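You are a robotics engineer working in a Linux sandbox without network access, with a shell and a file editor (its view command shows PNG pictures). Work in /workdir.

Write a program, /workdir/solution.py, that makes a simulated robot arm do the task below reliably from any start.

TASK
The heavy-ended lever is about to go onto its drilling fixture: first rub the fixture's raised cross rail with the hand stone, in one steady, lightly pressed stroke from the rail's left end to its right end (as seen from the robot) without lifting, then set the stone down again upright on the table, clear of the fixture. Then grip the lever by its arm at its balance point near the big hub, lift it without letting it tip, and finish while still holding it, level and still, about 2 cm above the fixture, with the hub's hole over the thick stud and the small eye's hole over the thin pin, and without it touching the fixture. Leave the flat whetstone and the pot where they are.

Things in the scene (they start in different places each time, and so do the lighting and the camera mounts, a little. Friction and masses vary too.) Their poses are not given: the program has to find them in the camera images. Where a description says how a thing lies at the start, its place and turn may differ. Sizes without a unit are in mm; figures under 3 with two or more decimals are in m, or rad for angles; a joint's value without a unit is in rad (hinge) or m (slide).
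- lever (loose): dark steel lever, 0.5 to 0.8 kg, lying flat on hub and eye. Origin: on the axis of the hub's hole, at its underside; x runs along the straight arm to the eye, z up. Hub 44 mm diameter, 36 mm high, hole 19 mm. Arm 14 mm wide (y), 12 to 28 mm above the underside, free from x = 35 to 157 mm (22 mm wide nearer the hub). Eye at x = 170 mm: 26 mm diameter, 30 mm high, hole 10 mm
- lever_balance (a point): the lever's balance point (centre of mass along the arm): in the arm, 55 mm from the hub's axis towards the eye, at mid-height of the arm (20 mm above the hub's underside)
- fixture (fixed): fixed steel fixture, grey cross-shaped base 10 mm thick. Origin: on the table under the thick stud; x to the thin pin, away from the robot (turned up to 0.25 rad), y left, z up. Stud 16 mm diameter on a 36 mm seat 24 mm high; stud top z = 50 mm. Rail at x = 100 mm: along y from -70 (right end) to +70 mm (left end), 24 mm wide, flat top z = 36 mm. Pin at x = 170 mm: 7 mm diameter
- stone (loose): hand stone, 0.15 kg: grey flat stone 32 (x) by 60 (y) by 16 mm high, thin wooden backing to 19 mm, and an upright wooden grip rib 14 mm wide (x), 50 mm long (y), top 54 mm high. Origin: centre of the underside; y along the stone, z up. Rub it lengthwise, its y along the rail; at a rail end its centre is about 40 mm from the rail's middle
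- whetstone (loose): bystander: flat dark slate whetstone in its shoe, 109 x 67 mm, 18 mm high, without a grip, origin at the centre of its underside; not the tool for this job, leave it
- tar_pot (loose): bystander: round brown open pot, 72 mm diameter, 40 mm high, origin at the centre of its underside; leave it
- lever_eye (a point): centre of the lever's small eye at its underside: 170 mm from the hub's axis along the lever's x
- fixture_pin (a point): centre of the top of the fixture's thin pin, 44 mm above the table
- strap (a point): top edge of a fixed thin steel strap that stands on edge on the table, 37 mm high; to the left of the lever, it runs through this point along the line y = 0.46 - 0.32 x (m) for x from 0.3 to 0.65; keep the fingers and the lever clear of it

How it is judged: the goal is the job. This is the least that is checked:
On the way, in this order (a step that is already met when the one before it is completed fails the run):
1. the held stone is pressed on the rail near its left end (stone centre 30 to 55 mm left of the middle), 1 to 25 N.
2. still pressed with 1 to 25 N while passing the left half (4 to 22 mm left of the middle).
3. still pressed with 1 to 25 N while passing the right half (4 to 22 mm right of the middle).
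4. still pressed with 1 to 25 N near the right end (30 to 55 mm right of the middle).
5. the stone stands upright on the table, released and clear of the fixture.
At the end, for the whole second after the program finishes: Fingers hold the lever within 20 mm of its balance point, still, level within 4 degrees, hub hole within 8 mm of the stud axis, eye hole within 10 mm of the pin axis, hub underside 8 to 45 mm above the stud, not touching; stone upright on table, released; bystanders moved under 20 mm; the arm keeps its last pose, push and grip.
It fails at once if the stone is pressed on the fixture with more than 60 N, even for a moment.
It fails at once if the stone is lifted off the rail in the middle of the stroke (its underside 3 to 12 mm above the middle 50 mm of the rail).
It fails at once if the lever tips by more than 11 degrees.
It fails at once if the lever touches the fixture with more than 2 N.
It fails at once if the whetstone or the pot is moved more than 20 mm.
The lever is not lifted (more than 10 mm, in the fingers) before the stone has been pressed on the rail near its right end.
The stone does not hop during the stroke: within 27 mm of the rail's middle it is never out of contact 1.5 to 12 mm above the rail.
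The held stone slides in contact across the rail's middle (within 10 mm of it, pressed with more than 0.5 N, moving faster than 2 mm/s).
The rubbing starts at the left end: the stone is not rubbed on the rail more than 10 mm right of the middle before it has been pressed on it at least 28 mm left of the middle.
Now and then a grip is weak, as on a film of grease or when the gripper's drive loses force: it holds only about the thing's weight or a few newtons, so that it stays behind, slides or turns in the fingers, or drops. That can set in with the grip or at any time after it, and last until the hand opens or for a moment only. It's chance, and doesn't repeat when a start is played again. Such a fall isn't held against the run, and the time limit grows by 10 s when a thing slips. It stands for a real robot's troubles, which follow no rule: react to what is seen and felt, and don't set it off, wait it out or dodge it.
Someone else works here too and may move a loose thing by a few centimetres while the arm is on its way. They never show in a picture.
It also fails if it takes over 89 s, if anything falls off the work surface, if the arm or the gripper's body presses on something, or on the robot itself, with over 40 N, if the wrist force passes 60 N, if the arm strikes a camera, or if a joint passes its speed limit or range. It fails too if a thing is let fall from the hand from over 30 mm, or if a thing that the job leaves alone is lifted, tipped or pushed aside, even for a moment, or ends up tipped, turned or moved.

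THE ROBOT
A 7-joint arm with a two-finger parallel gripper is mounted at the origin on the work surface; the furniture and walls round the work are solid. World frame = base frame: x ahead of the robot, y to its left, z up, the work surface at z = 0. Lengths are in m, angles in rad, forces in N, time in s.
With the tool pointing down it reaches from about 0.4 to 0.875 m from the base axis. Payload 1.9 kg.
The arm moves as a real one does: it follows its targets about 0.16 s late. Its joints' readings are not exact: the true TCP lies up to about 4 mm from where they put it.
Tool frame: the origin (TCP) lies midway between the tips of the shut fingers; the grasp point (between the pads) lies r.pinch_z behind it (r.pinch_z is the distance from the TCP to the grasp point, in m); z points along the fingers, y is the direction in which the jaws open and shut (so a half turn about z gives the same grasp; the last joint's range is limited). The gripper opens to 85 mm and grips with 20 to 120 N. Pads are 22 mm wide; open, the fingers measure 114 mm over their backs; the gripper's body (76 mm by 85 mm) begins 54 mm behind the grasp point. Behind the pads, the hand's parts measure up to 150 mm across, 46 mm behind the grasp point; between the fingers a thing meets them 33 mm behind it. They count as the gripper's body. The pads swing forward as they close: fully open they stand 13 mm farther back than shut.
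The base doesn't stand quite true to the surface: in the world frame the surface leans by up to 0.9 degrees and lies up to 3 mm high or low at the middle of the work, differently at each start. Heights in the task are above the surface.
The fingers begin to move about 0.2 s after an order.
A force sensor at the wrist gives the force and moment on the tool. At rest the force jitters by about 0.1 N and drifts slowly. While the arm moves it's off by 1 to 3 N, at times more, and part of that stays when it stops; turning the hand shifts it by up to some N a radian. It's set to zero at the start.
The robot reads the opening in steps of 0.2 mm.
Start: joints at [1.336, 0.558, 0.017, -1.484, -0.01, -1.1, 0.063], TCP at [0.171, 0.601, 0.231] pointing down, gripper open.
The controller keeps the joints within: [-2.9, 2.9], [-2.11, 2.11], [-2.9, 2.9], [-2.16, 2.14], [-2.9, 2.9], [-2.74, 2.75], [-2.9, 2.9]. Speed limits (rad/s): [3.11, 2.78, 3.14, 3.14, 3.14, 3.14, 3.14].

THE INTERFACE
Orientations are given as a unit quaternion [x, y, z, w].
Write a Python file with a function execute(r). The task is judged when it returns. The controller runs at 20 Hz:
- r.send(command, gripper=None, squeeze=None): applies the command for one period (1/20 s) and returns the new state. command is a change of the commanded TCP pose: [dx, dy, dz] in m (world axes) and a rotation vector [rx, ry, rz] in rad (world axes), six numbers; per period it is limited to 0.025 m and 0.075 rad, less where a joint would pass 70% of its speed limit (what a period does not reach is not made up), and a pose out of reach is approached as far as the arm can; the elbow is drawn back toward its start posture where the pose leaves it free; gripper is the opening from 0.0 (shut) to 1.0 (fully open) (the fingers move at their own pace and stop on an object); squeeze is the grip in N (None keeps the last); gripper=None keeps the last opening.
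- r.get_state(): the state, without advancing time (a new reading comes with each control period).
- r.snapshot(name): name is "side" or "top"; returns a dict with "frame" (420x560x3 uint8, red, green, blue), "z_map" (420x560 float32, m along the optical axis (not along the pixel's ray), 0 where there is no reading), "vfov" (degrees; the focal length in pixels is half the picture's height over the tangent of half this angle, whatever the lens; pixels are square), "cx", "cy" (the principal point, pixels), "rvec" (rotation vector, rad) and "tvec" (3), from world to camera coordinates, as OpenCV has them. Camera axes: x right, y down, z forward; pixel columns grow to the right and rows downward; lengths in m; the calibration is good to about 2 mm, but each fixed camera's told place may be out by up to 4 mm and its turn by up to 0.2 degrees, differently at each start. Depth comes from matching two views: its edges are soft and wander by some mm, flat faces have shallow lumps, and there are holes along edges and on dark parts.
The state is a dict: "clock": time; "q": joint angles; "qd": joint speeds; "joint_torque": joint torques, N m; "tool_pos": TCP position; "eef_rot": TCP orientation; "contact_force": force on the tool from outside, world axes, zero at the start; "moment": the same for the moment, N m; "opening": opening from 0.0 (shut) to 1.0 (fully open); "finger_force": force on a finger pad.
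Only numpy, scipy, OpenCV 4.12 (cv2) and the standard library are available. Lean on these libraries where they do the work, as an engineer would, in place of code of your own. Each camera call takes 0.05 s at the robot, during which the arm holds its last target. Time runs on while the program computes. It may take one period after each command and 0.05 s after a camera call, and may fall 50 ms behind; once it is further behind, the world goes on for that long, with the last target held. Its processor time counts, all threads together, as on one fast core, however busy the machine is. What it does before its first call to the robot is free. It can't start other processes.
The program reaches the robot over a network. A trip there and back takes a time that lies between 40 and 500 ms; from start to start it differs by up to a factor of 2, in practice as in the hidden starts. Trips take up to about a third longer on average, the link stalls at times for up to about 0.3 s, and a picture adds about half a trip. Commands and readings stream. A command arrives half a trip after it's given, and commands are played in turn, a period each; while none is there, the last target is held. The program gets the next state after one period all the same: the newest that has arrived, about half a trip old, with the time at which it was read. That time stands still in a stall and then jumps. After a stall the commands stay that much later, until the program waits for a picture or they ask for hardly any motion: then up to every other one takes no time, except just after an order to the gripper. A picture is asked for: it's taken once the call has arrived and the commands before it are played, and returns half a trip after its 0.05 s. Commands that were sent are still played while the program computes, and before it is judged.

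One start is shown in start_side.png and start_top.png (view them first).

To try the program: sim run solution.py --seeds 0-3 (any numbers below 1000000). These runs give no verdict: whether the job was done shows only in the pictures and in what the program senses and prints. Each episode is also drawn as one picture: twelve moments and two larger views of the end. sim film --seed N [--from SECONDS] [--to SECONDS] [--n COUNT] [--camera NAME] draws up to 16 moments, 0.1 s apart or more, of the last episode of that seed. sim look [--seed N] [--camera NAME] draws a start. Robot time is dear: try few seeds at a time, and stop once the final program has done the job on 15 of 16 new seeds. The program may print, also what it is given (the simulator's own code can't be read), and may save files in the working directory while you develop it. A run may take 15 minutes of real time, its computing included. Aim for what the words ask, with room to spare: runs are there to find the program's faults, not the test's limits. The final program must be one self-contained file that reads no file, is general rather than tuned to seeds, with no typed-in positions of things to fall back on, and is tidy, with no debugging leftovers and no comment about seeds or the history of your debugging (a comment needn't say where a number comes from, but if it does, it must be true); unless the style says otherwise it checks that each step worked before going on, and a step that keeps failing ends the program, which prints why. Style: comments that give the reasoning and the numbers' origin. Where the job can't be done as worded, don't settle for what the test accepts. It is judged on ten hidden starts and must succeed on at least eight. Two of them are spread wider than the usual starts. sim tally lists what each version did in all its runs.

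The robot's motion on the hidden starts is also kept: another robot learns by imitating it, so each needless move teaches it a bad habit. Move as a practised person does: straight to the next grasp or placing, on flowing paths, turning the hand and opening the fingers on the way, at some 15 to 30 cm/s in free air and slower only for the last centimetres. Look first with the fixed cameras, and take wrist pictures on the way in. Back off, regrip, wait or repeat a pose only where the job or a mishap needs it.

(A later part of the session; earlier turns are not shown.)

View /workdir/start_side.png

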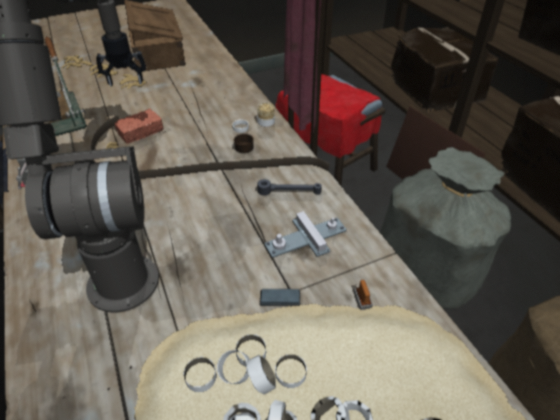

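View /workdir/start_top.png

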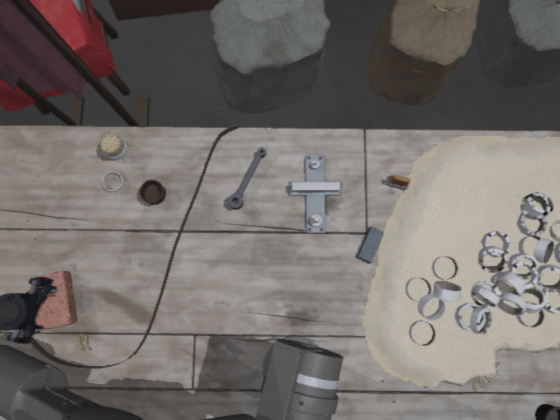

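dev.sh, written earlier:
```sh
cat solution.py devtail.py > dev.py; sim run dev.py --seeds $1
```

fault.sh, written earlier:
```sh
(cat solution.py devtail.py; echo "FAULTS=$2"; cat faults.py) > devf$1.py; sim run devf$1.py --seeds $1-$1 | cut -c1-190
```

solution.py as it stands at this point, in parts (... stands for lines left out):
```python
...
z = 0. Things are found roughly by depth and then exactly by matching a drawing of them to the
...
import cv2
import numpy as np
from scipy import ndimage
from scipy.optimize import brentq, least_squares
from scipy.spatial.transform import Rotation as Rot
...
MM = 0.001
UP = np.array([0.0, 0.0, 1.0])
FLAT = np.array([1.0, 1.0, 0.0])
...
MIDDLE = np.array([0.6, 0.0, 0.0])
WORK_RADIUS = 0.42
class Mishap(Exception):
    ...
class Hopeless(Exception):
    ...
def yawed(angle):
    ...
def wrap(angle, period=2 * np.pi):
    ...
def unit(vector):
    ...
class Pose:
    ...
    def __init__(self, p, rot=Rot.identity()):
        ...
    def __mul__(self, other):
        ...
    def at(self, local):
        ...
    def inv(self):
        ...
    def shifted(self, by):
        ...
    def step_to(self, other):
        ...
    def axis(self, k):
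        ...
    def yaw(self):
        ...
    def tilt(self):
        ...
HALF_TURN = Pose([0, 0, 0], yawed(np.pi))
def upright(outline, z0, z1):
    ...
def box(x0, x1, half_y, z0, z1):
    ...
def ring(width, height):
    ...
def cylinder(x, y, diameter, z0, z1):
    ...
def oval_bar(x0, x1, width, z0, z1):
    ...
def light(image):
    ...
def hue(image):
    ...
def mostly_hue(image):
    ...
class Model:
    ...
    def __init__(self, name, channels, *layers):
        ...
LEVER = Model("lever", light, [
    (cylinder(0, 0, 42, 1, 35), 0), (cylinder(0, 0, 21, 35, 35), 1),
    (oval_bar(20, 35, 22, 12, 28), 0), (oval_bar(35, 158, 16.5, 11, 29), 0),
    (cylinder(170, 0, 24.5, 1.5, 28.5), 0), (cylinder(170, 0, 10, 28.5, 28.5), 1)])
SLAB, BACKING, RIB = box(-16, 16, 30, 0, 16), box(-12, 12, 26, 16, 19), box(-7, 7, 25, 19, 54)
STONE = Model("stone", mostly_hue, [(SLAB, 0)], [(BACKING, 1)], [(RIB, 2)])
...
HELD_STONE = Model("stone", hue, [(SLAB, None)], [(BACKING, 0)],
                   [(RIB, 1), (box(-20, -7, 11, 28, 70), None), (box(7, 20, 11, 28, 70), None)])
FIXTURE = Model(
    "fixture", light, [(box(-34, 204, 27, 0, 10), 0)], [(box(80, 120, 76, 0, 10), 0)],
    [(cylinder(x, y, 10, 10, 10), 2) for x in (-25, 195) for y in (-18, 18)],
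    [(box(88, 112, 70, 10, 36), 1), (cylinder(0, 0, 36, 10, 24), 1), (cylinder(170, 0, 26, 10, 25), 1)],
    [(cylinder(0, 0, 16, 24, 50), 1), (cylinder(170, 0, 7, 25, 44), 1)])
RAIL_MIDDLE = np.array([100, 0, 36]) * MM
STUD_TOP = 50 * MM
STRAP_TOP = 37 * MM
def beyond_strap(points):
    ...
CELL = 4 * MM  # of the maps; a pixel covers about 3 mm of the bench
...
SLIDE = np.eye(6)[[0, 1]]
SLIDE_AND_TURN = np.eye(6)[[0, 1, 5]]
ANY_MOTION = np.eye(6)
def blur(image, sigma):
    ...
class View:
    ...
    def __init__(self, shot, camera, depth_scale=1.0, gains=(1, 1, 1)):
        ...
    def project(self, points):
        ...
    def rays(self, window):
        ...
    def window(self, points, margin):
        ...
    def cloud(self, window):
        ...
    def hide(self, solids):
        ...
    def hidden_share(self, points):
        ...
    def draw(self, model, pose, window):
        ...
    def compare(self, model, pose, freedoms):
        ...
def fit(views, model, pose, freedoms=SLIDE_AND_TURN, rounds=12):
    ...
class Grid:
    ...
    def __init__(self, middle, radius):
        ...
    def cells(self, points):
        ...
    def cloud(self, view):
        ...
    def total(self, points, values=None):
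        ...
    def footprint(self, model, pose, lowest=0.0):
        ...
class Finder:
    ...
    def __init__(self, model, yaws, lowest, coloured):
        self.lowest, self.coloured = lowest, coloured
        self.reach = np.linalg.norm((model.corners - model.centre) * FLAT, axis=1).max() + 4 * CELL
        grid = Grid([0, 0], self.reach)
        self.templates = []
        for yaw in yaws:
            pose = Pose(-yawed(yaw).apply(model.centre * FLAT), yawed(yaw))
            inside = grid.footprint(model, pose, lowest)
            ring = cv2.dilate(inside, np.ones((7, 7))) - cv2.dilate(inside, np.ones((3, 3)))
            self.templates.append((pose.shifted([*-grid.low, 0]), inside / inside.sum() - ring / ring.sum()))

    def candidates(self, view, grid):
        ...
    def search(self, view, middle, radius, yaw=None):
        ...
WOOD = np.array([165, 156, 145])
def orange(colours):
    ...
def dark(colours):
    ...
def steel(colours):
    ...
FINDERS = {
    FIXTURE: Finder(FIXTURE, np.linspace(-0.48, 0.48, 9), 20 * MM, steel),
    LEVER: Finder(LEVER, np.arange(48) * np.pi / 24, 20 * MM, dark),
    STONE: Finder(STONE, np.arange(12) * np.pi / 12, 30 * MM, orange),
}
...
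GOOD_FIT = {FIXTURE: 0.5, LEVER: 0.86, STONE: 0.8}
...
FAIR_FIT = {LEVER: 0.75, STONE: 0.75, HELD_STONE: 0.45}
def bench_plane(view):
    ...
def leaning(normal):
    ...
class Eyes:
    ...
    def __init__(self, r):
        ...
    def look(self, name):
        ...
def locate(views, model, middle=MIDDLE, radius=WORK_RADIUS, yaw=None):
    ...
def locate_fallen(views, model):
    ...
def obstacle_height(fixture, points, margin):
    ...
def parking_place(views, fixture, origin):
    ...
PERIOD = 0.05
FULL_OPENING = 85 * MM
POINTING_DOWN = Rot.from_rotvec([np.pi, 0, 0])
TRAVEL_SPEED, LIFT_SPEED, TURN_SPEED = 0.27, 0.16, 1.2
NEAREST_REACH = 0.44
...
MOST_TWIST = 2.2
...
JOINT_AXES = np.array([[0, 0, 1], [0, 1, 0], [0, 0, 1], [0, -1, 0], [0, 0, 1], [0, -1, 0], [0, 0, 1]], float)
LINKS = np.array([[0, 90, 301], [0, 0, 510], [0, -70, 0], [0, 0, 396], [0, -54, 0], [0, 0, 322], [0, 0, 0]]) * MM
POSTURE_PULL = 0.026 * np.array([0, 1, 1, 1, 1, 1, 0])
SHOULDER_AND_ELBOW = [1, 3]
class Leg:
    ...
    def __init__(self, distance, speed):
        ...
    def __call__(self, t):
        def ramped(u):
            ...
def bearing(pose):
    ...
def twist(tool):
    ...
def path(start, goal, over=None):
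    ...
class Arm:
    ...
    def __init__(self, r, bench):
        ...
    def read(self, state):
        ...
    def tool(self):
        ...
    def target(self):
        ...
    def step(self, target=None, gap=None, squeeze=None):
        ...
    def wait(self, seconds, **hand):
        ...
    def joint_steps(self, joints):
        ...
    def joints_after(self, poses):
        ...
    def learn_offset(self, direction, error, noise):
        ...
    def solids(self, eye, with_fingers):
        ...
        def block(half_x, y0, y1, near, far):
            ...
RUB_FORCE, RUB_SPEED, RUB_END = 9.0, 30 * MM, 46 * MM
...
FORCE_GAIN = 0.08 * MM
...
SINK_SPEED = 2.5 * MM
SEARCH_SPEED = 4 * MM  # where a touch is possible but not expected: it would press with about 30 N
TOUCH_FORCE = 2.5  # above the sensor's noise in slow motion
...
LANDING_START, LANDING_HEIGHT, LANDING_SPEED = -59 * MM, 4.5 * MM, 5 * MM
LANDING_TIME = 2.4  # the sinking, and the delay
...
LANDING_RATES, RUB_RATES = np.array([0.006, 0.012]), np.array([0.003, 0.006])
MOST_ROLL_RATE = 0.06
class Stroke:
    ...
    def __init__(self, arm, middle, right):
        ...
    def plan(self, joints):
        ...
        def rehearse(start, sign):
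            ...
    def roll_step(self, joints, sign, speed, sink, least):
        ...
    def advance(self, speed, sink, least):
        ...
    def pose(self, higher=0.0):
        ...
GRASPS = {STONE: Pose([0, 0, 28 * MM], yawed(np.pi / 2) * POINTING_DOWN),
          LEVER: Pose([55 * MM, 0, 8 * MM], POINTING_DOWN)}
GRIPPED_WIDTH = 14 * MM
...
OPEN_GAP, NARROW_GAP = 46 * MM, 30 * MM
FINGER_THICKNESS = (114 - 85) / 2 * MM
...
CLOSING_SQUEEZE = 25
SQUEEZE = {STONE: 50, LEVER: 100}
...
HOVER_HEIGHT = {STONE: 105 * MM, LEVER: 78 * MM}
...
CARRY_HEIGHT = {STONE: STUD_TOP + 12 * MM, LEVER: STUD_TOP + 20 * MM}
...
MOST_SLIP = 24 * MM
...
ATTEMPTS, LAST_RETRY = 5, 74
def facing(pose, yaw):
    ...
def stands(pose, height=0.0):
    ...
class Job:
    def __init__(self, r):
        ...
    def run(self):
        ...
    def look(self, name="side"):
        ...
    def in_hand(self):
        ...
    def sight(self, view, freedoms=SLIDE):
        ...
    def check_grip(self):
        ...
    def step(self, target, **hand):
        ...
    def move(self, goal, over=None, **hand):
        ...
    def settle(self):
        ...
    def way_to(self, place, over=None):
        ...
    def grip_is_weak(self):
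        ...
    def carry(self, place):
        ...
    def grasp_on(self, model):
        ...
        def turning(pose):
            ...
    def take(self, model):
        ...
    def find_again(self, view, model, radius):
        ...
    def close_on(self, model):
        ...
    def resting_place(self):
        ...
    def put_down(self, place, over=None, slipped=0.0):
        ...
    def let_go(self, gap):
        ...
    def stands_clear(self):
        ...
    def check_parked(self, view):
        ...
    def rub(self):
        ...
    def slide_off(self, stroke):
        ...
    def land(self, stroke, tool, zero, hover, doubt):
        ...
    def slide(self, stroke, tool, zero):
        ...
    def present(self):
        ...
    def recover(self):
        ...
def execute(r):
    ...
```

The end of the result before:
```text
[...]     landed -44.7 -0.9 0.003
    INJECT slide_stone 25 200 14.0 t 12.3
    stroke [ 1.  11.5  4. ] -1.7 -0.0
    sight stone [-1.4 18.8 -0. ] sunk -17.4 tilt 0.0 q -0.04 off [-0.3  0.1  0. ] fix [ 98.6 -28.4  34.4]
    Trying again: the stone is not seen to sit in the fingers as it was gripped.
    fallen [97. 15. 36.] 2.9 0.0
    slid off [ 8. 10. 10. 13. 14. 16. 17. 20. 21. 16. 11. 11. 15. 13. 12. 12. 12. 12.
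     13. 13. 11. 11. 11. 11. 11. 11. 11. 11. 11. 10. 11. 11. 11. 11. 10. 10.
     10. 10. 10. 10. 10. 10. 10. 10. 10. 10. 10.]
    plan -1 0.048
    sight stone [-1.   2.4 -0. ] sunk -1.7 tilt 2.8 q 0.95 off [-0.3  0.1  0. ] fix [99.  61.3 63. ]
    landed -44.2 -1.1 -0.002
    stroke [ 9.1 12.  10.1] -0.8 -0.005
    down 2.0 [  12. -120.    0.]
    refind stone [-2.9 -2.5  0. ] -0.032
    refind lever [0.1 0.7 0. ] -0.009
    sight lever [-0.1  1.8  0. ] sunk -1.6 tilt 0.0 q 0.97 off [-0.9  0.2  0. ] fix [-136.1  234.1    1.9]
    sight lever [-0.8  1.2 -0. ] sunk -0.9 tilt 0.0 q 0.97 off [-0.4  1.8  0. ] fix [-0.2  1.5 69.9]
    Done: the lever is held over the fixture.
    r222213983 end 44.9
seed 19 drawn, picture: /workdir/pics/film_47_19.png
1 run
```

```bash
cd /workdir && sed -i '/forces = self.slide(stroke, self.in_hand().inv(), self.free_push)  # DEV/d; /print("slid off"/d' solution.py && cp solution.py solution_dev.py && sed -i 's/cat solution.py/cat solution_dev.py/' dev.sh fault.sh && sed -i '/# DEV$/d' solution.py && awk 'length>118{print FILENAME": "FNR": "length}' solution.py; python3 -m pyflakes solution.py 2>&1 | head; python3 - <<'E'
import re,ast
s=open('/workdir/solution.py').read()
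t=ast.parse(s)
names=set()
for n in ast.walk(t):
    if isinstance(n,(ast.FunctionDef,ast.ClassDef)): names.add(n.name)
    if isinstance(n,ast.Name) and isinstance(n.ctx,ast.Store): names.add(n.id)
    if isinstance(n,ast.Attribute) and isinstance(n.ctx,ast.Store): names.add(n.attr)
    if isinstance(n,ast.arg): names.add(n.arg)
print([n for n in names if len(re.findall(r'\b'+n+r'\b',s))<2])
E
grep -n -i "seed\|DEV\|debug\|print" solution.py; wc -l solution.py; sed -n '1005,1185p' solution.py
```

```text
['execute', '__call__', '__mul__']
333:    def footprint(self, model, pose, lowest=0.0):
353:            inside = grid.footprint(model, pose, lowest)
525:    taken &= cv2.dilate(grid.footprint(STONE, origin), np.ones((7, 7))) == 0
526:    taken |= cv2.dilate(grid.footprint(FIXTURE, fixture), np.ones((7, 7))) > 0
1052:            print("The grip on the stone is weak: gripping it anew.")
1172:                print("Done: the lever is held over the fixture.")
1177:                print(f"Trying again: {mishap}.")
1179:        print(f"Stopped: {reason}.")
1179 solution.py
        self.arm.wait(0.25)

    def stands_clear(self):
        pose = self.poses[STONE]
        rim = pose.at([[x * MM, y * MM, 0] for x in (-16, 16) for y in (-30, 0, 30)])
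        return stands(pose) and obstacle_height(self.fixture, rim, 10 * MM) == 0

    def check_parked(self, view):
        if not (self.find_again(view, STONE, 0.05) and self.stands_clear()):
            self.at_work, self.parked = STONE, False
            raise Mishap("the stone is not seen to stand clear of the fixture")

    # -- the stroke

    def rub(self):
        arm = self.arm
        middle = facing(self.fixture * Pose(RAIL_MIDDLE), (arm.target * self.in_hand()).yaw)
        if self.mid_stroke and stands(self.grip_pose, RAIL_MIDDLE[2]):
            self.slide_off(Stroke(arm, middle, -self.fixture.axis(1)))
        self.mid_stroke = False
        stroke = Stroke(arm, middle, -self.fixture.axis(1))
        hover = CARRY_HEIGHT[STONE] - RAIL_MIDDLE[2] - stroke.z
        stroke.plan(arm.joints_after(path(arm.target, *self.way_to(stroke.pose(hover)))))
        self.carry(stroke.pose(hover))
        arm.wait(0.15)
        view = self.look()
        self.views = [self.views[0], view]
        _, error, sunk = self.sight(view)
        if sunk > 9 * MM:
            raise Mishap("the stone has slipped in the fingers")
        arm.learn_offset(arm.tool.axis(1), error, 2.5 * MM)
        # Along the rail the picture is good only to 3 or 4 mm, so it counts half.
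        stroke.middle = middle.shifted(-stroke.right * (error @ stroke.right) / 2)
        tool, zero = self.in_hand().inv(), arm.push
        self.land(stroke, tool, zero, hover, max(sunk + MM, 0))
        self.mid_stroke = True
        forces = self.slide(stroke, tool, zero)
        # Weak fingers yield instead of pressing, and the stone may have trailed in them.
        weak = forces[-8:].mean() < 0.6 * RUB_FORCE or self.grip_is_weak()
        if weak:
            seen, later, _ = self.sight(self.look())
            if (error - later) @ stroke.right > 10 * MM:
                raise Mishap("the stone has stayed behind on the rail")
            self.poses[STONE] = middle.shifted((seen.p - middle.p) * FLAT)
        self.mid_stroke, self.rubbed = False, np.mean((forces >= 1) & (forces <= 25)) > 0.9
        if weak:
            # A fresh grip is safest here, where the stone rests on the rail.
            print("The grip on the stone is weak: gripping it anew.")
            self.let_go(NARROW_GAP)
            arm.wait(0.2)
            self.move(self.poses[STONE] * GRASPS[STONE])
            self.close_on(STONE)
        if not self.rubbed:
            raise Mishap("the stroke was not steady from end to end")

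    def slide_off(self, stroke):
        """A stone left in mid-stroke must not be lifted there, so it is slid to the right end first."""
        here = self.arm.target * self.in_hand()
        stroke.plan(self.arm.joints)
        stroke.s, stroke.z, stroke.roll = (here.p - stroke.middle.p) @ stroke.right, 0.0, 0.0
        stroke.middle = here.shifted(-stroke.right * stroke.s)
        self.slide(stroke, self.in_hand().inv(), self.free_push)

    def land(self, stroke, tool, zero, hover, doubt):
        """Glide down onto the rail's left end. The stone may hang `doubt` lower than is thought."""
        arm = self.arm
        aside = arm.target.p - (stroke.pose(hover) * tool).p
        leg = Leg(hover - doubt, 0.07)
        for t in np.arange(1, leg.duration / PERIOD + 1) * PERIOD:
            stroke.s += LANDING_SPEED * PERIOD
            self.step((stroke.pose(doubt) * tool).shifted((aside + UP * (hover - doubt)) * (1 - leg(t))))
        while arm.push - zero < TOUCH_FORCE:
            if stroke.z < -8 * MM:
                raise Mishap("the stone does not meet the rail")
            # While the link stalls nothing is known, so the stone goes no lower.
            if arm.fresh and doubt > 0:
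                doubt = max(doubt - SEARCH_SPEED * PERIOD, 0)
            elif arm.fresh:
                stroke.advance(LANDING_SPEED * (stroke.s < -40 * MM), SINK_SPEED, LANDING_RATES)
                stroke.z -= SINK_SPEED * PERIOD
            self.step(stroke.pose(doubt) * tool)
        # The delay is worth 1 mm of sinking, so this touch came before the glide had begun.
        if stroke.z + doubt > LANDING_HEIGHT - MM:
            raise Mishap("the stone meets the rail early: it has slipped in the fingers")

    def slide(self, stroke, tool, zero):
        """The stroke itself. Returns the forces that were felt from 35 mm left of the middle on."""
        arm, speed, forces = self.arm, LANDING_SPEED, []
        while stroke.s < RUB_END:
            # It gathers speed at 4 cm/s2 and loses it at 6 cm/s2.
            speed = min(speed + 0.04 * PERIOD, RUB_SPEED, np.sqrt(2 * 0.06 * (RUB_END - stroke.s)) + 2 * MM)
            stroke.advance(speed, 0, RUB_RATES)
            if arm.fresh:
                stroke.z += (arm.push - zero - RUB_FORCE) * FORCE_GAIN * PERIOD
                if ((arm.tool * tool.inv()).p - stroke.middle.p) @ stroke.right > -35 * MM:
                    forces.append(arm.push - zero)
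            self.step(stroke.pose() * tool)
        return np.array(forces)

    # -- the lever

    def present(self):
        """Hold the lever over the stud and the pin, and see that it is there."""
        arm = self.arm
        place = self.fixture.shifted(UP * CARRY_HEIGHT[LEVER])
        self.carry(place)
        for _ in range(4):
            self.settle()
            # The jaws fix the lever's turn and roll; it can only pitch or slide in them.
            view = self.look()
            seen, _, sunk = self.sight(view, np.vstack([SLIDE, [0, 0, 0, *place.axis(1)]]))
            if sunk > 7 * MM or seen.tilt > np.radians(2.5):
                raise Mishap("the lever has slipped in the fingers")
            if self.grip_is_weak():
                raise Mishap("the grip on the lever is weak")
            # Seen a little near, it may lie nearer or have sunk: halfway is good enough for both.
            ray = seen.p - view.camera.p
            hub = seen.p - ray / ray[2] * max(sunk, 0) / 2
            # The arm may still be creeping toward its target: what counts is where that leads.
            miss = (hub + arm.target.p - arm.tool.p - place.p) * FLAT
            if np.linalg.norm(miss) < 3 * MM:
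                return
            self.move(arm.target.shifted(-miss))
        raise Mishap("the lever does not come to rest over the stud")

    # -- mishaps

    def recover(self):
        """Get the hand free and find the thing again, so that it can be gripped anew."""
        arm, model = self.arm, self.at_work
        if self.held and self.mid_stroke:
            self.let_go(NARROW_GAP)  # the stone rests on the rail
        elif self.held:
            # Still near where it stood, it goes straight back. If not, it must clear the fixture
            # even if it hangs low.
            pose = arm.target * self.in_hand()
            if np.linalg.norm((pose.p - self.homes[model].p) * FLAT) < 0.04:
                self.put_down(self.homes[model], 0, min(pose.p[2], MOST_SLIP))
            else:
                self.put_down(self.resting_place(), CARRY_HEIGHT[model] + MOST_SLIP, MOST_SLIP)
            return
        arm.wait(0.3, gap=NARROW_GAP)
        self.move(arm.target.shifted(UP * max(HOVER_HEIGHT[model] - arm.target.p[2], 0)))
        # Mostly it has just stayed behind. If not, the arm swings aside to free the top camera's view.
        if not (stands(self.poses[model]) and self.find_again(self.look(), model, 8 * MM)):
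            swing = Pose([0, 0, 0], yawed(max(bearing(arm.target), bearing(self.poses[model])) + 0.5))
            self.move(swing * Pose([0.55, 0, 0.16], yawed(twist(arm.target)) * POINTING_DOWN), 0.16)
            arm.wait(0.2)
            self.views = [self.look("top"), self.look("side")]
            pose = locate_fallen(self.views, model)
            if pose is None:
                raise Hopeless(f"the {model.name} is not to be seen")
            if pose.tilt > 0.6:
                raise Hopeless(f"the {model.name} has fallen over, and cannot be gripped from above")
            self.poses[model] = pose
        if model is STONE:
            self.parked = self.rubbed and self.stands_clear()


def execute(r):
    try:
        job = Job(r)
        for attempt in range(1, ATTEMPTS + 1):
            try:
                if attempt > 1:
                    job.recover()
                job.run()
                print("Done: the lever is held over the fixture.")
                return
            except Mishap as mishap:
                if attempt == ATTEMPTS or job.arm.clock > LAST_RETRY:
                    raise
                print(f"Trying again: {mishap}.")
    except (Mishap, Hopeless) as reason:
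        print(f"Stopped: {reason}.")
```

```bash
cd /workdir && timeout 900 sh fault.sh 18 "[('slide_stone',45,200,13.75)];SHIFT=None"
```

```text
seed 18: ran (30.02 s, 0.32 s of it while the program computed)
  peaks (forces smoothed over 0.04 s; joint_speed as a share of its limit): {'wrist_N': 18.98, 'joint_speed': 0.44}; upsets: ['stone was moved 35 mm at 4.6 s']
  printed:
    refind stone [30.1 15.3 -0. ] 0.035
    plan 1 -0.046
    sight stone [-1.4  4.9  0.1] sunk -4.1 tilt 2.7 q 0.97 off [0. 0. 0.] fix [99.7 64.6 63.1]
    landed -44.2 -1.1 -0.016
    INJECT slide_stone 45 200 13.75 t 12.4
    stroke [ 4.9 11.6  9. ] -0.9 0.023
    sight stone [-1.1  4.9 -0. ] sunk -4.7 tilt 1.2 q 0.98 off [-1.1  0.2  0. ] fix [ 99.8 -43.2  36.1]
    The grip on the stone is weak: gripping it anew.
    down 3.3 [ 192. -116.    0.]
    refind stone [-2.6 -7.   0. ] -0.01
    refind lever [-0.6  3.3  0. ] -0.012
    sight lever [-1.4  3.2  0. ] sunk -2.9 tilt 0.0 q 0.96 off [-1.1  0.2  0. ] fix [-86.6 295.6   2.3]
    sight lever [-0.9  2.3  0. ] sunk -2.1 tilt 0.6 q 0.99 off [-0.3  2.9  0. ] fix [-1.   2.5 70.9]
    Done: the lever is held over the fixture.
    r222324206 end 28.6
seed 18 drawn, picture: /workdir/pics/film_48_18.png
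1 run
```

```bash
cd /workdir && diff <(sed '/# DEV$/d' solution_dev.py) solution.py && timeout 3000 sim run solution.py --seeds 100-107 2>&1 | cut -c1-220
```

```text
seed 100: ran (28.86 s, 0.17 s of it while the program computed)
  peaks (forces smoothed over 0.04 s; joint_speed as a share of its limit): {'wrist_N': 11.47, 'joint_speed': 0.27}
  printed:
    Done: the lever is held over the fixture.
seed 101: ran (28.38 s, 0.19 s of it while the program computed)
  peaks (forces smoothed over 0.04 s; joint_speed as a share of its limit): {'wrist_N': 24.5, 'joint_speed': 0.41}
  printed:
    Done: the lever is held over the fixture.
seed 102: ran (28.52 s, 0.19 s of it while the program computed)
  peaks (forces smoothed over 0.04 s; joint_speed as a share of its limit): {'wrist_N': 28.07, 'joint_speed': 0.4}; upsets: ['stone was moved 26 mm at 4.3 s']
  printed:
    Done: the lever is held over the fixture.
seed 103: ran (30.76 s, 0.14 s of it while the program computed)
  peaks (forces smoothed over 0.04 s; joint_speed as a share of its limit): {'wrist_N': 20.34, 'joint_speed': 0.37}; upsets: ['stone was moved 18 mm at 4.3 s']
  printed:
    Done: the lever is held over the fixture.
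seed 104: ran (27.11 s, 0.16 s of it while the program computed)
  peaks (forces smoothed over 0.04 s; joint_speed as a share of its limit): {'wrist_N': 12.02, 'joint_speed': 0.43}
  printed:
    Done: the lever is held over the fixture.
seed 105: ran (28.56 s, 0.15 s of it while the program computed)
  peaks (forces smoothed over 0.04 s; joint_speed as a share of its limit): {'wrist_N': 19.37, 'joint_speed': 0.42}; upsets: ['stone was moved 29 mm at 4.0 s']
  printed:
    Done: the lever is held over the fixture.
seed 106: ran (42.79 s, 0.15 s of it while the program computed)
  peaks (forces smoothed over 0.04 s; joint_speed as a share of its limit): {'wrist_N': 16.98, 'joint_speed': 0.42}
  printed:
    Trying again: the stone has slipped in the fingers.
    Done: the lever is held over the fixture.
seed 107: ran (27.82 s, 0.15 s of it while the program computed)
  peaks (forces smoothed over 0.04 s; joint_speed as a share of its limit): {'wrist_N': 13.61, 'joint_speed': 0.31}
  printed:
    Done: the lever is held over the fixture.
seed 100 drawn, picture: /workdir/pics/film_56_100.png
seed 101 drawn, picture: /workdir/pics/film_56_101.png
seed 102 drawn, picture: /workdir/pics/film_56_102.png
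seed 103 drawn, picture: /workdir/pics/film_56_103.png
seed 104 drawn, picture: /workdir/pics/film_56_104.png
seed 105 drawn, picture: /workdir/pics/film_56_105.png
seed 106 drawn, picture: /workdir/pics/film_56_106.png
seed 107 drawn, picture: /workdir/pics/film_56_107.png
8 run
```

```bash
cd /workdir && sim film --seed 106 --from 6.5 --to 12.5 --n 12 --camera side
```

View /workdir/pics/film_56_106.png

```text
picture: /workdir/pics/part_2_106.png
```

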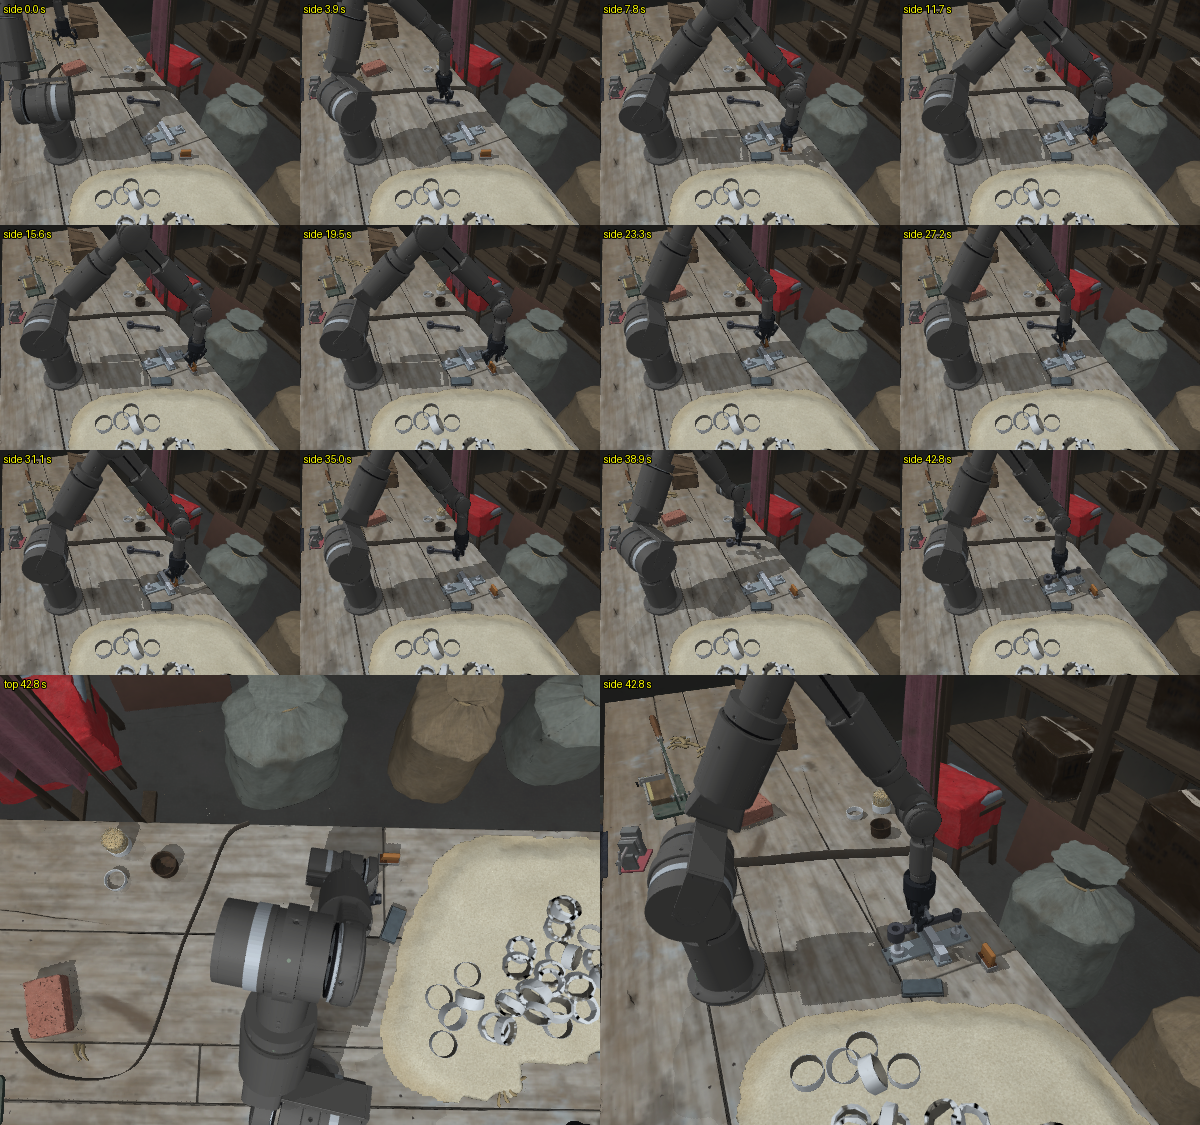

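```bash
cd /workdir && timeout 900 sh dev.sh 106-106 2>&1 | cut -c1-200
```

```text
seed 106: ran (42.45 s, 0.27 s of it while the program computed)
  peaks (forces smoothed over 0.04 s; joint_speed as a share of its limit): {'wrist_N': 21.01, 'joint_speed': 0.4}
  printed:
    refind stone [ 0.1  0.3 -0. ] 0.001
    plan -1 0.021
    Trying again: the grip on the stone is weak.
    down 24.8 [ 121. -168.    0.]
    refind stone [-2.8 -5.9  0. ] 0.02
    plan -1 0.025
    sight stone [ 1.9  6.6 -0. ] sunk 6.7 tilt 1.4 q 0.94 off [0. 0. 0.] fix [99.3 53.  63.4]
    landed -45.7 -0.5 0.004
    stroke [ 6.9 12.3  8.9] -0.2 -0.056
    down 3.3 [ 192. -112.    0.]
    refind stone [-3.5 -9.2  0. ] 0.001
    refind lever [-0.9  0.5  0. ] -0.02
    sight lever [-1.1 -4.9 -0. ] sunk 3.8 tilt 0.0 q 0.98 off [-1.5  0.   0. ] fix [ 13.5 316.2   0.7]
    sight lever [-2.5  2.   0. ] sunk -1.0 tilt 1.2 q 0.98 off [-2.3 -4.4  0. ] fix [-2.2  2.2 68.4]
    sight lever [-2.4  2.2  0. ] sunk -1.2 tilt 1.2 q 0.98 off [-2.3 -4.4  0. ] fix [ 0.2  0.4 68.4]
    Done: the lever is held over the fixture.
    r222681388 end 41.0
seed 106 drawn, picture: /workdir/pics/film_57_106.png
1 run
```

```bash
cd /workdir && export OMP_NUM_THREADS=1 OPENBLAS_NUM_THREADS=1 && cat > t18.py <<'E'
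import pickle,sys,numpy as np
from solution import *
d=pickle.load(open('data/%s.pkl'%sys.argv[1],'rb'))
sh={p[0]:p[2] for p in d['pics'][:2]}
class R0:
    def snapshot(s,n): return sh[n]
E=Eyes(R0()); F=E.fixture; print('fixture',F.p,F.yaw)
st=locate(E.first,STONE); print('stone',np.round(F.inv().at(st.p)*1e3,1),st.yaw, 'side only',np.round(F.inv().at(fit(E.first[1:],STONE,st)[0].p)*1e3,1),'top only',np.round(F.inv().at(fit(E.first[:1],STONE,st)[0].p)*1e3,1))
def tool(s): return E.bench.inv()*Pose(s['tool_pos'],Rot.from_quat(s['eef_rot']))
prev=0
for c,g,sq,s in d['log']:
    f=s['finger_force']>8
    if f!=prev: print('t %.1f'%s['clock'],'grip' if f else 'release',np.round(F.inv().at(tool(s).p)*1e3,1),'yaw %.2f'%tool(s).yaw)
    prev=f
ims=[]
for n,k,shot,s in d['pics'][2:]:
    v=View(shot,*E.mounts[n]); t=tool(s)
    p=locate([v],STONE,F.at([.15,-.15,0]),.12)
    print('t %.1f'%s['clock'],'tool',np.round(F.inv().at(t.p)*1e3,1),'stone',None if p is None else np.round(F.inv().at(p.p)*1e3,1))
    c=np.int32(v.project(F.at([.12,-.05,.04]))); ims.append(cv2.resize(shot['frame'][c[1]-70:c[1]+60,c[0]-65:c[0]+65,::-1],None,fx=3,fy=3,interpolation=cv2.INTER_CUBIC))
ims=(ims+[ims[0]*0]*6)[:6]
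cv2.imwrite('v.png',np.vstack([np.hstack(ims[:3]),np.hstack(ims[3:6])]))
E
timeout 200 python3 t18.py r222681388
```

```text
fixture [ 4.12101885e-01 -1.11335784e-01  1.73472348e-18] -0.014869034257574215
stone [ 121.5 -167.7    0. ] 1.1840249627278494 side only [ 120.6 -167.8    0. ] top only [ 122.2 -167.8    0. ]
t 7.0 grip [ 120.5 -166.9   26.6] yaw -0.39
t 15.1 release [ 120.8 -167.1   27.8] yaw -0.39
t 17.8 grip [ 118.9 -173.8   28.9] yaw -0.37
t 31.7 release [ 195.4 -111.2   28.7] yaw -1.59
t 36.0 grip [ 61.4 290.3   8.8] yaw -0.58
t 5.4 tool [ 120.9 -166.3  106.1] stone [ 120.7 -167.3   -0. ]
t 16.2 tool [ 121.7 -166.4  103.9] stone [ 118.5 -173.2    0. ]
t 20.4 tool [101.9  59.3  92.3] stone None
t 34.4 tool [ 65.2 293.2  79.5] stone [ 188.5 -121.4    0. ]
t 36.3 tool [ 63.6 291.3   9.4] stone [ 188.5 -121.5   -0. ]
t 39.9 tool [57.4  4.7 78.8] stone [ 189.8 -120.7   -0. ]
t 41.0 tool [59.7  2.7 78.9] stone [ 189.6 -120.2   -0. ]
```

```bash
cd /workdir && python3 - <<'E'
s=open('solution_dev.py').read()
def rep(a,b):
    global s
    assert s.count(a)==1,a
    s=s.replace(a,b)
rep('''        if sunk > 9 * MM:
''','''        # The readings' errors at the grip and here, with the picture's, can look like 10 mm of
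        # sinking. So a smaller slip is left for the touch to find.
        if sunk > 13 * MM:
''')
rep('''            ring = cv2.dilate(inside''','''            halo = cv2.dilate(inside''')
rep('''- ring / ring.sum()''','''- halo / halo.sum()''')
open('solution_dev.py','w').write(s)
E
sed '/# DEV$/d' solution_dev.py > solution.py && timeout 3400 sim run solution.py --seeds 200-215 2>&1 | cut -c1-220
```

```text
seed 200: ran (28.6 s, 0.14 s of it while the program computed)
  peaks (forces smoothed over 0.04 s; joint_speed as a share of its limit): {'wrist_N': 33.77, 'joint_speed': 0.47}
  printed:
    Done: the lever is held over the fixture.
seed 201: ran (30.26 s, 0.22 s of it while the program computed)
  peaks (forces smoothed over 0.04 s; joint_speed as a share of its limit): {'wrist_N': 21.33, 'joint_speed': 0.31}
  printed:
    Done: the lever is held over the fixture.
seed 202: ran (41.14 s, 0.22 s of it while the program computed)
  peaks (forces smoothed over 0.04 s; joint_speed as a share of its limit): {'wrist_N': 17.9, 'joint_speed': 0.28}
  printed:
    Trying again: the grip on the stone is weak.
    Done: the lever is held over the fixture.
seed 203: ran (28.29 s, 0.17 s of it while the program computed)
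  peaks (forces smoothed over 0.04 s; joint_speed as a share of its limit): {'wrist_N': 19.28, 'joint_speed': 0.45}; upsets: ['stone was moved 23 mm at 4.7 s']
  printed:
    Done: the lever is held over the fixture.
seed 204: ran (27.36 s, 0.14 s of it while the program computed)
  peaks (forces smoothed over 0.04 s; joint_speed as a share of its limit): {'wrist_N': 16.23, 'joint_speed': 0.41}
  printed:
    Done: the lever is held over the fixture.
seed 205: ran (27.27 s, 0.17 s of it while the program computed)
  peaks (forces smoothed over 0.04 s; joint_speed as a share of its limit): {'wrist_N': 38.12, 'joint_speed': 0.44}; upsets: ['stone was moved 21 mm at 4.0 s']
  printed:
    Done: the lever is held over the fixture.
seed 206: ran (28.48 s, 0.17 s of it while the program computed)
  peaks (forces smoothed over 0.04 s; joint_speed as a share of its limit): {'wrist_N': 24.96, 'joint_speed': 0.43}; upsets: ['stone was moved 22 mm at 4.5 s']
  printed:
    Done: the lever is held over the fixture.
seed 207: ran (28.32 s, 0.18 s of it while the program computed)
  peaks (forces smoothed over 0.04 s; joint_speed as a share of its limit): {'wrist_N': 19.07, 'joint_speed': 0.43}; upsets: ['stone was moved 16 mm at 3.9 s']
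  printed:
    Done: the lever is held over the fixture.
seed 208: ran (28.42 s, 0.15 s of it while the program computed)
  peaks (forces smoothed over 0.04 s; joint_speed as a share of its limit): {'wrist_N': 14.11, 'joint_speed': 0.43}
  printed:
    Done: the lever is held over the fixture.
seed 209: ran (26.48 s, 0.17 s of it while the program computed)
  peaks (forces smoothed over 0.04 s; joint_speed as a share of its limit): {'wrist_N': 16.68, 'joint_speed': 0.44}
  printed:
    Done: the lever is held over the fixture.
seed 210: ran (30.11 s, 0.14 s of it while the program computed)
  peaks (forces smoothed over 0.04 s; joint_speed as a share of its limit): {'wrist_N': 26.85, 'joint_speed': 0.41}; upsets: ['stone was moved 23 mm at 4.3 s']
  printed:
    Done: the lever is held over the fixture.
seed 211: ran (30.29 s, 0.23 s of it while the program computed)
  peaks (forces smoothed over 0.04 s; joint_speed as a share of its limit): {'wrist_N': 22.93, 'joint_speed': 0.43}; upsets: ['stone was moved 22 mm at 4.5 s']
  printed:
    Done: the lever is held over the fixture.
seed 212: ran (29.03 s, 0.15 s of it while the program computed)
  peaks (forces smoothed over 0.04 s; joint_speed as a share of its limit): {'wrist_N': 17.65, 'joint_speed': 0.38}
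  printed:
    Done: the lever is held over the fixture.
seed 213: ran (28.07 s, 0.18 s of it while the program computed)
  peaks (forces smoothed over 0.04 s; joint_speed as a share of its limit): {'wrist_N': 12.1, 'joint_speed': 0.44}
  printed:
    Done: the lever is held over the fixture.
seed 214: ran (29.31 s, 0.15 s of it while the program computed)
  peaks (forces smoothed over 0.04 s; joint_speed as a share of its limit): {'wrist_N': 18.78, 'joint_speed': 0.41}; upsets: ['stone was moved 24 mm at 4.7 s']
  printed:
    Done: the lever is held over the fixture.
seed 215: ran (30.71 s, 0.17 s of it while the program computed)
  peaks (forces smoothed over 0.04 s; joint_speed as a share of its limit): {'wrist_N': 17.23, 'joint_speed': 0.41}; upsets: ['stone was moved 25 mm at 4.1 s']
  printed:
    Done: the lever is held over the fixture.
seed 200 drawn, picture: /workdir/pics/film_73_200.png
seed 201 drawn, picture: /workdir/pics/film_73_201.png
seed 202 drawn, picture: /workdir/pics/film_73_202.png
seed 203 drawn, picture: /workdir/pics/film_73_203.png
seed 204 drawn, picture: /workdir/pics/film_73_204.png
seed 205 drawn, picture: /workdir/pics/film_73_205.png
seed 206 drawn, picture: /workdir/pics/film_73_206.png
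seed 207 drawn, picture: /workdir/pics/film_73_207.png
seed 208 drawn, picture: /workdir/pics/film_73_208.png
seed 209 drawn, picture: /workdir/pics/film_73_209.png
seed 210 drawn, picture: /workdir/pics/film_73_210.png
seed 211 drawn, picture: /workdir/pics/film_73_211.png
seed 212 drawn, picture: /workdir/pics/film_73_212.png
seed 213 drawn, picture: /workdir/pics/film_73_213.png
seed 214 drawn, picture: /workdir/pics/film_73_214.png
seed 215 drawn, picture: /workdir/pics/film_73_215.png
16 run
```

```bash
cd /workdir && python3 - <<'E'
import cv2,numpy as np
t=[]
for s in range(200,216):
    im=cv2.imread(f'pics/film_73_{s}.png')[850:1030,840:1060]
    im=cv2.resize(im,None,fx=1.7,fy=1.7,interpolation=cv2.INTER_CUBIC); cv2.putText(im,str(s),(5,20),0,.6,(0,255,255),2); t.append(im)
cv2.imwrite('v2.png',np.vstack([np.hstack(t[i:i+4]) for i in range(0,16,4)]))
E
sim tally | tail -8; timeout 900 sh dev.sh 200,205 2>&1 | cut -c1-170
```

View /workdir/v2.png

```text
version 16, dev.py: 4 runs, on seeds 16-19; peak wrist force 25 N, highest fall 0 mm, largest shift of a thing to be left alone 0 mm
version 17, devf19.py: 1 runs, on seeds 19; peak wrist force 25 N, highest fall 0 mm, largest shift of a thing to be left alone 0 mm
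version 18, devf19.py: 1 runs, on seeds 19; peak wrist force 23 N, highest fall 0 mm, largest shift of a thing to be left alone 0 mm
version 19, devf19.py: 1 runs, on seeds 19; peak wrist force 22 N, highest fall 0 mm, largest shift of a thing to be left alone 0 mm
version 20, devf18.py: 1 runs, on seeds 18; peak wrist force 19 N, highest fall 0 mm, largest shift of a thing to be left alone 0 mm
version 21, solution.py: 8 runs, on seeds 100-107; peak wrist force 28 N, highest fall 0 mm, largest shift of a thing to be left alone 0 mm
version 22, dev.py: 1 runs, on seeds 106; peak wrist force 21 N, highest fall 0 mm, largest shift of a thing to be left alone 0 mm
version 23, solution.py as it stands: 16 runs, on seeds 200-215; peak wrist force 38 N, highest fall 0 mm, largest shift of a thing to be left alone 0 mm
seed 200: ran (26.65 s, 0.21 s of it while the program computed)
  peaks (forces smoothed over 0.04 s; joint_speed as a share of its limit): {'wrist_N': 25.8, 'joint_speed': 0.47}
  printed:
    refind stone [-1.1 -2.3  0. ] 0.014
    plan -1 0.006
    sight stone [ 2.2  1.7 -0. ] sunk 2.4 tilt 0.6 q 0.95 off [0. 0. 0.] fix [96.1 59.5 62.3]
    landed -49.7 1.6 0.006
    stroke [ 8.8 10.9  9.6] 1.9 -0.009
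    down 2.1 [ 192. -116.    0.]
    refind stone [-0.5 -2.7  0. ] -0.03
    refind lever [0.2 0.3 0. ] -0.012
    sight lever [-0.4 -0.2 -0. ] sunk 0.1 tilt 0.0 q 0.98 off [-1.7  0.3  0. ] fix [-37.6 260.8   0.3]
    sight lever [-0.9  0.   0. ] sunk 0.2 tilt 0.2 q 0.99 off [-1.8  0.1  0. ] fix [-0.7  0.2 69.8]
    Done: the lever is held over the fixture.
    r223226961 end 25.2
seed 205: ran (27.33 s, 0.3 s of it while the program computed)
  peaks (forces smoothed over 0.04 s; joint_speed as a share of its limit): {'wrist_N': 36.67, 'joint_speed': 0.44}; upsets: ['stone was moved 21 mm at 4.1 s']
  printed:
    refind stone [ -5.4 -23.8   0. ] -0.005
    plan -1 0.05
    sight stone [-2.6  2.4 -0.1] sunk -1.2 tilt 2.8 q 0.89 off [0. 0. 0.] fix [98.7 60.7 62.9]
    landed -44.7 -0.9 -0.001
    stroke [ 8.9 11.4  9.8] -0.6 -0.002
    down 2.3 [  12. -116.    0.]
    refind stone [-2.5  1.1  0. ] -0.023
    refind lever [-1.9 -3.5  0. ] -0.01
    sight lever [ 1.  -3.1 -0. ] sunk 2.7 tilt 0.0 q 0.97 off [-2.1  0.3  0. ] fix [-123.1  239.8    2.3]
    sight lever [-0.4  1.9 -0. ] sunk -1.6 tilt 0.3 q 0.99 off [-2.9 -2.4  0. ] fix [ 0.5  2.4 69.7]
    Done: the lever is held over the fixture.
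    r223221954 end 26.0
seed 200 drawn, picture: /workdir/pics/film_75_200.png
seed 205 drawn, picture: /workdir/pics/film_75_205.png
2 run
```

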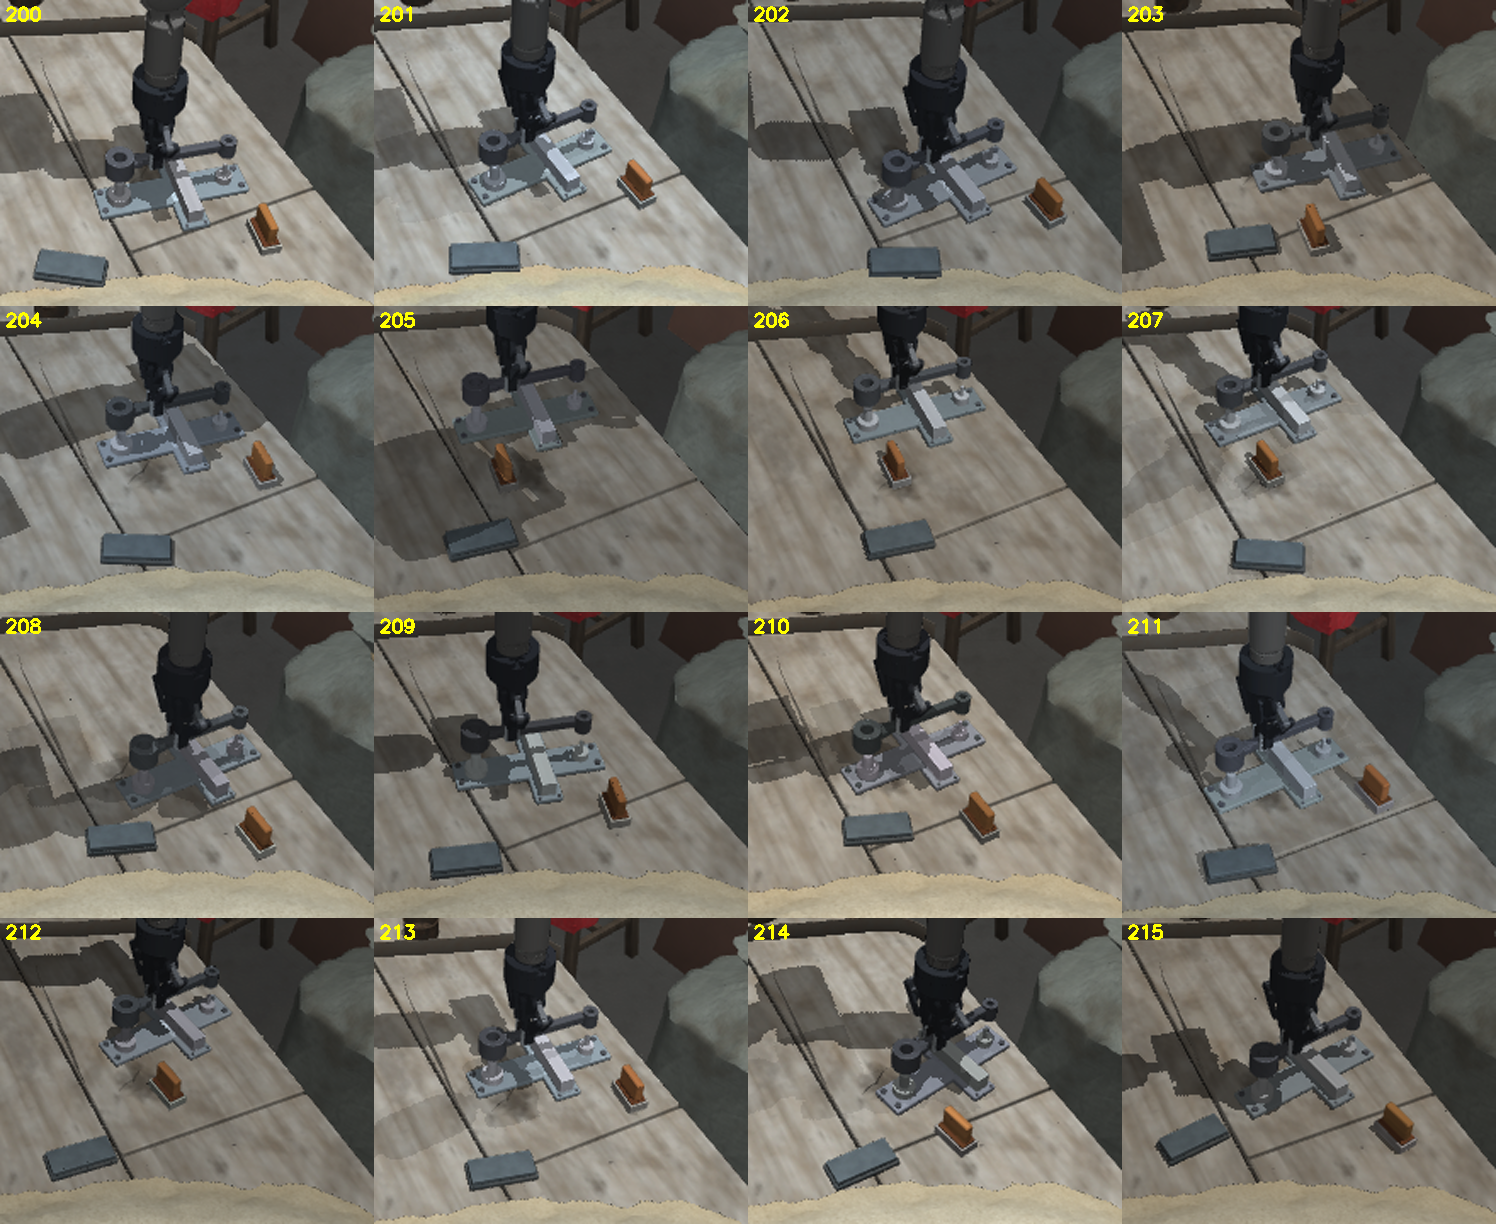

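```bash
cd /workdir && python3 - <<'E'
import pickle,numpy as np
for n in('r223226961','r223221954'):
    d=pickle.load(open(f'data/{n}.pkl','rb'))
    f=[np.linalg.norm(l[3]['contact_force']) for l in d['log']];k=int(np.argmax(f))
    for j in range(k-4,k+5,2):
        s=d['log'][j][3];print(n,'%.2f'%s['clock'],np.round(s['contact_force'],1),np.round(s['tool_pos'],3),'gap %.1f finger %.0f'%(s['opening']*85,s['finger_force']))
E
grep -c "DEV" solution.py; grep -n "^import\|^from\|open(" solution.py; sim tally | tail -3
```

```text
r223226961 17.51 [-2.2  3.5 17.5] [ 0.591 -0.264  0.03 ] gap 12.9 finger 57
r223226961 17.62 [-3.   4.3 21.5] [ 0.591 -0.264  0.03 ] gap 12.9 finger 58
r223226961 17.72 [-3.5  4.7 24.6] [ 0.591 -0.264  0.03 ] gap 12.9 finger 58
r223226961 17.82 [ 0.3  0.1 -1. ] [ 0.591 -0.264  0.029] gap 18.9 finger 0
r223226961 17.93 [ 0.4 -0.  -0.4] [ 0.591 -0.264  0.029] gap 34.9 finger 0
r223221954 17.74 [-2.4 -5.5 20.5] [ 0.444 -0.087  0.028] gap 13.1 finger 52
r223221954 17.85 [-2.8 -6.3 35.2] [ 0.444 -0.087  0.028] gap 13.1 finger 54
r223221954 17.94 [-2.7 -7.8 35.5] [ 0.444 -0.087  0.028] gap 13.1 finger 54
r223221954 18.06 [-0.1 -0.2 -0.1] [ 0.443 -0.086  0.028] gap 26.2 finger 0
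r223221954 18.16 [0.8 0.1 0.5] [ 0.443 -0.085  0.028] gap 41.2 finger 0
0
8:import cv2
9:import numpy as np
10:from scipy import ndimage
11:from scipy.optimize import brentq, least_squares
12:from scipy.spatial.transform import Rotation as Rot
version 22, dev.py: 1 runs, on seeds 106; peak wrist force 21 N, highest fall 0 mm, largest shift of a thing to be left alone 0 mm
version 23, solution.py as it stands: 16 runs, on seeds 200-215; peak wrist force 38 N, highest fall 0 mm, largest shift of a thing to be left alone 0 mm
version 24, dev.py: 2 runs, on seeds 200,205; peak wrist force 37 N, highest fall 0 mm, largest shift of a thing to be left alone 0 mm
```

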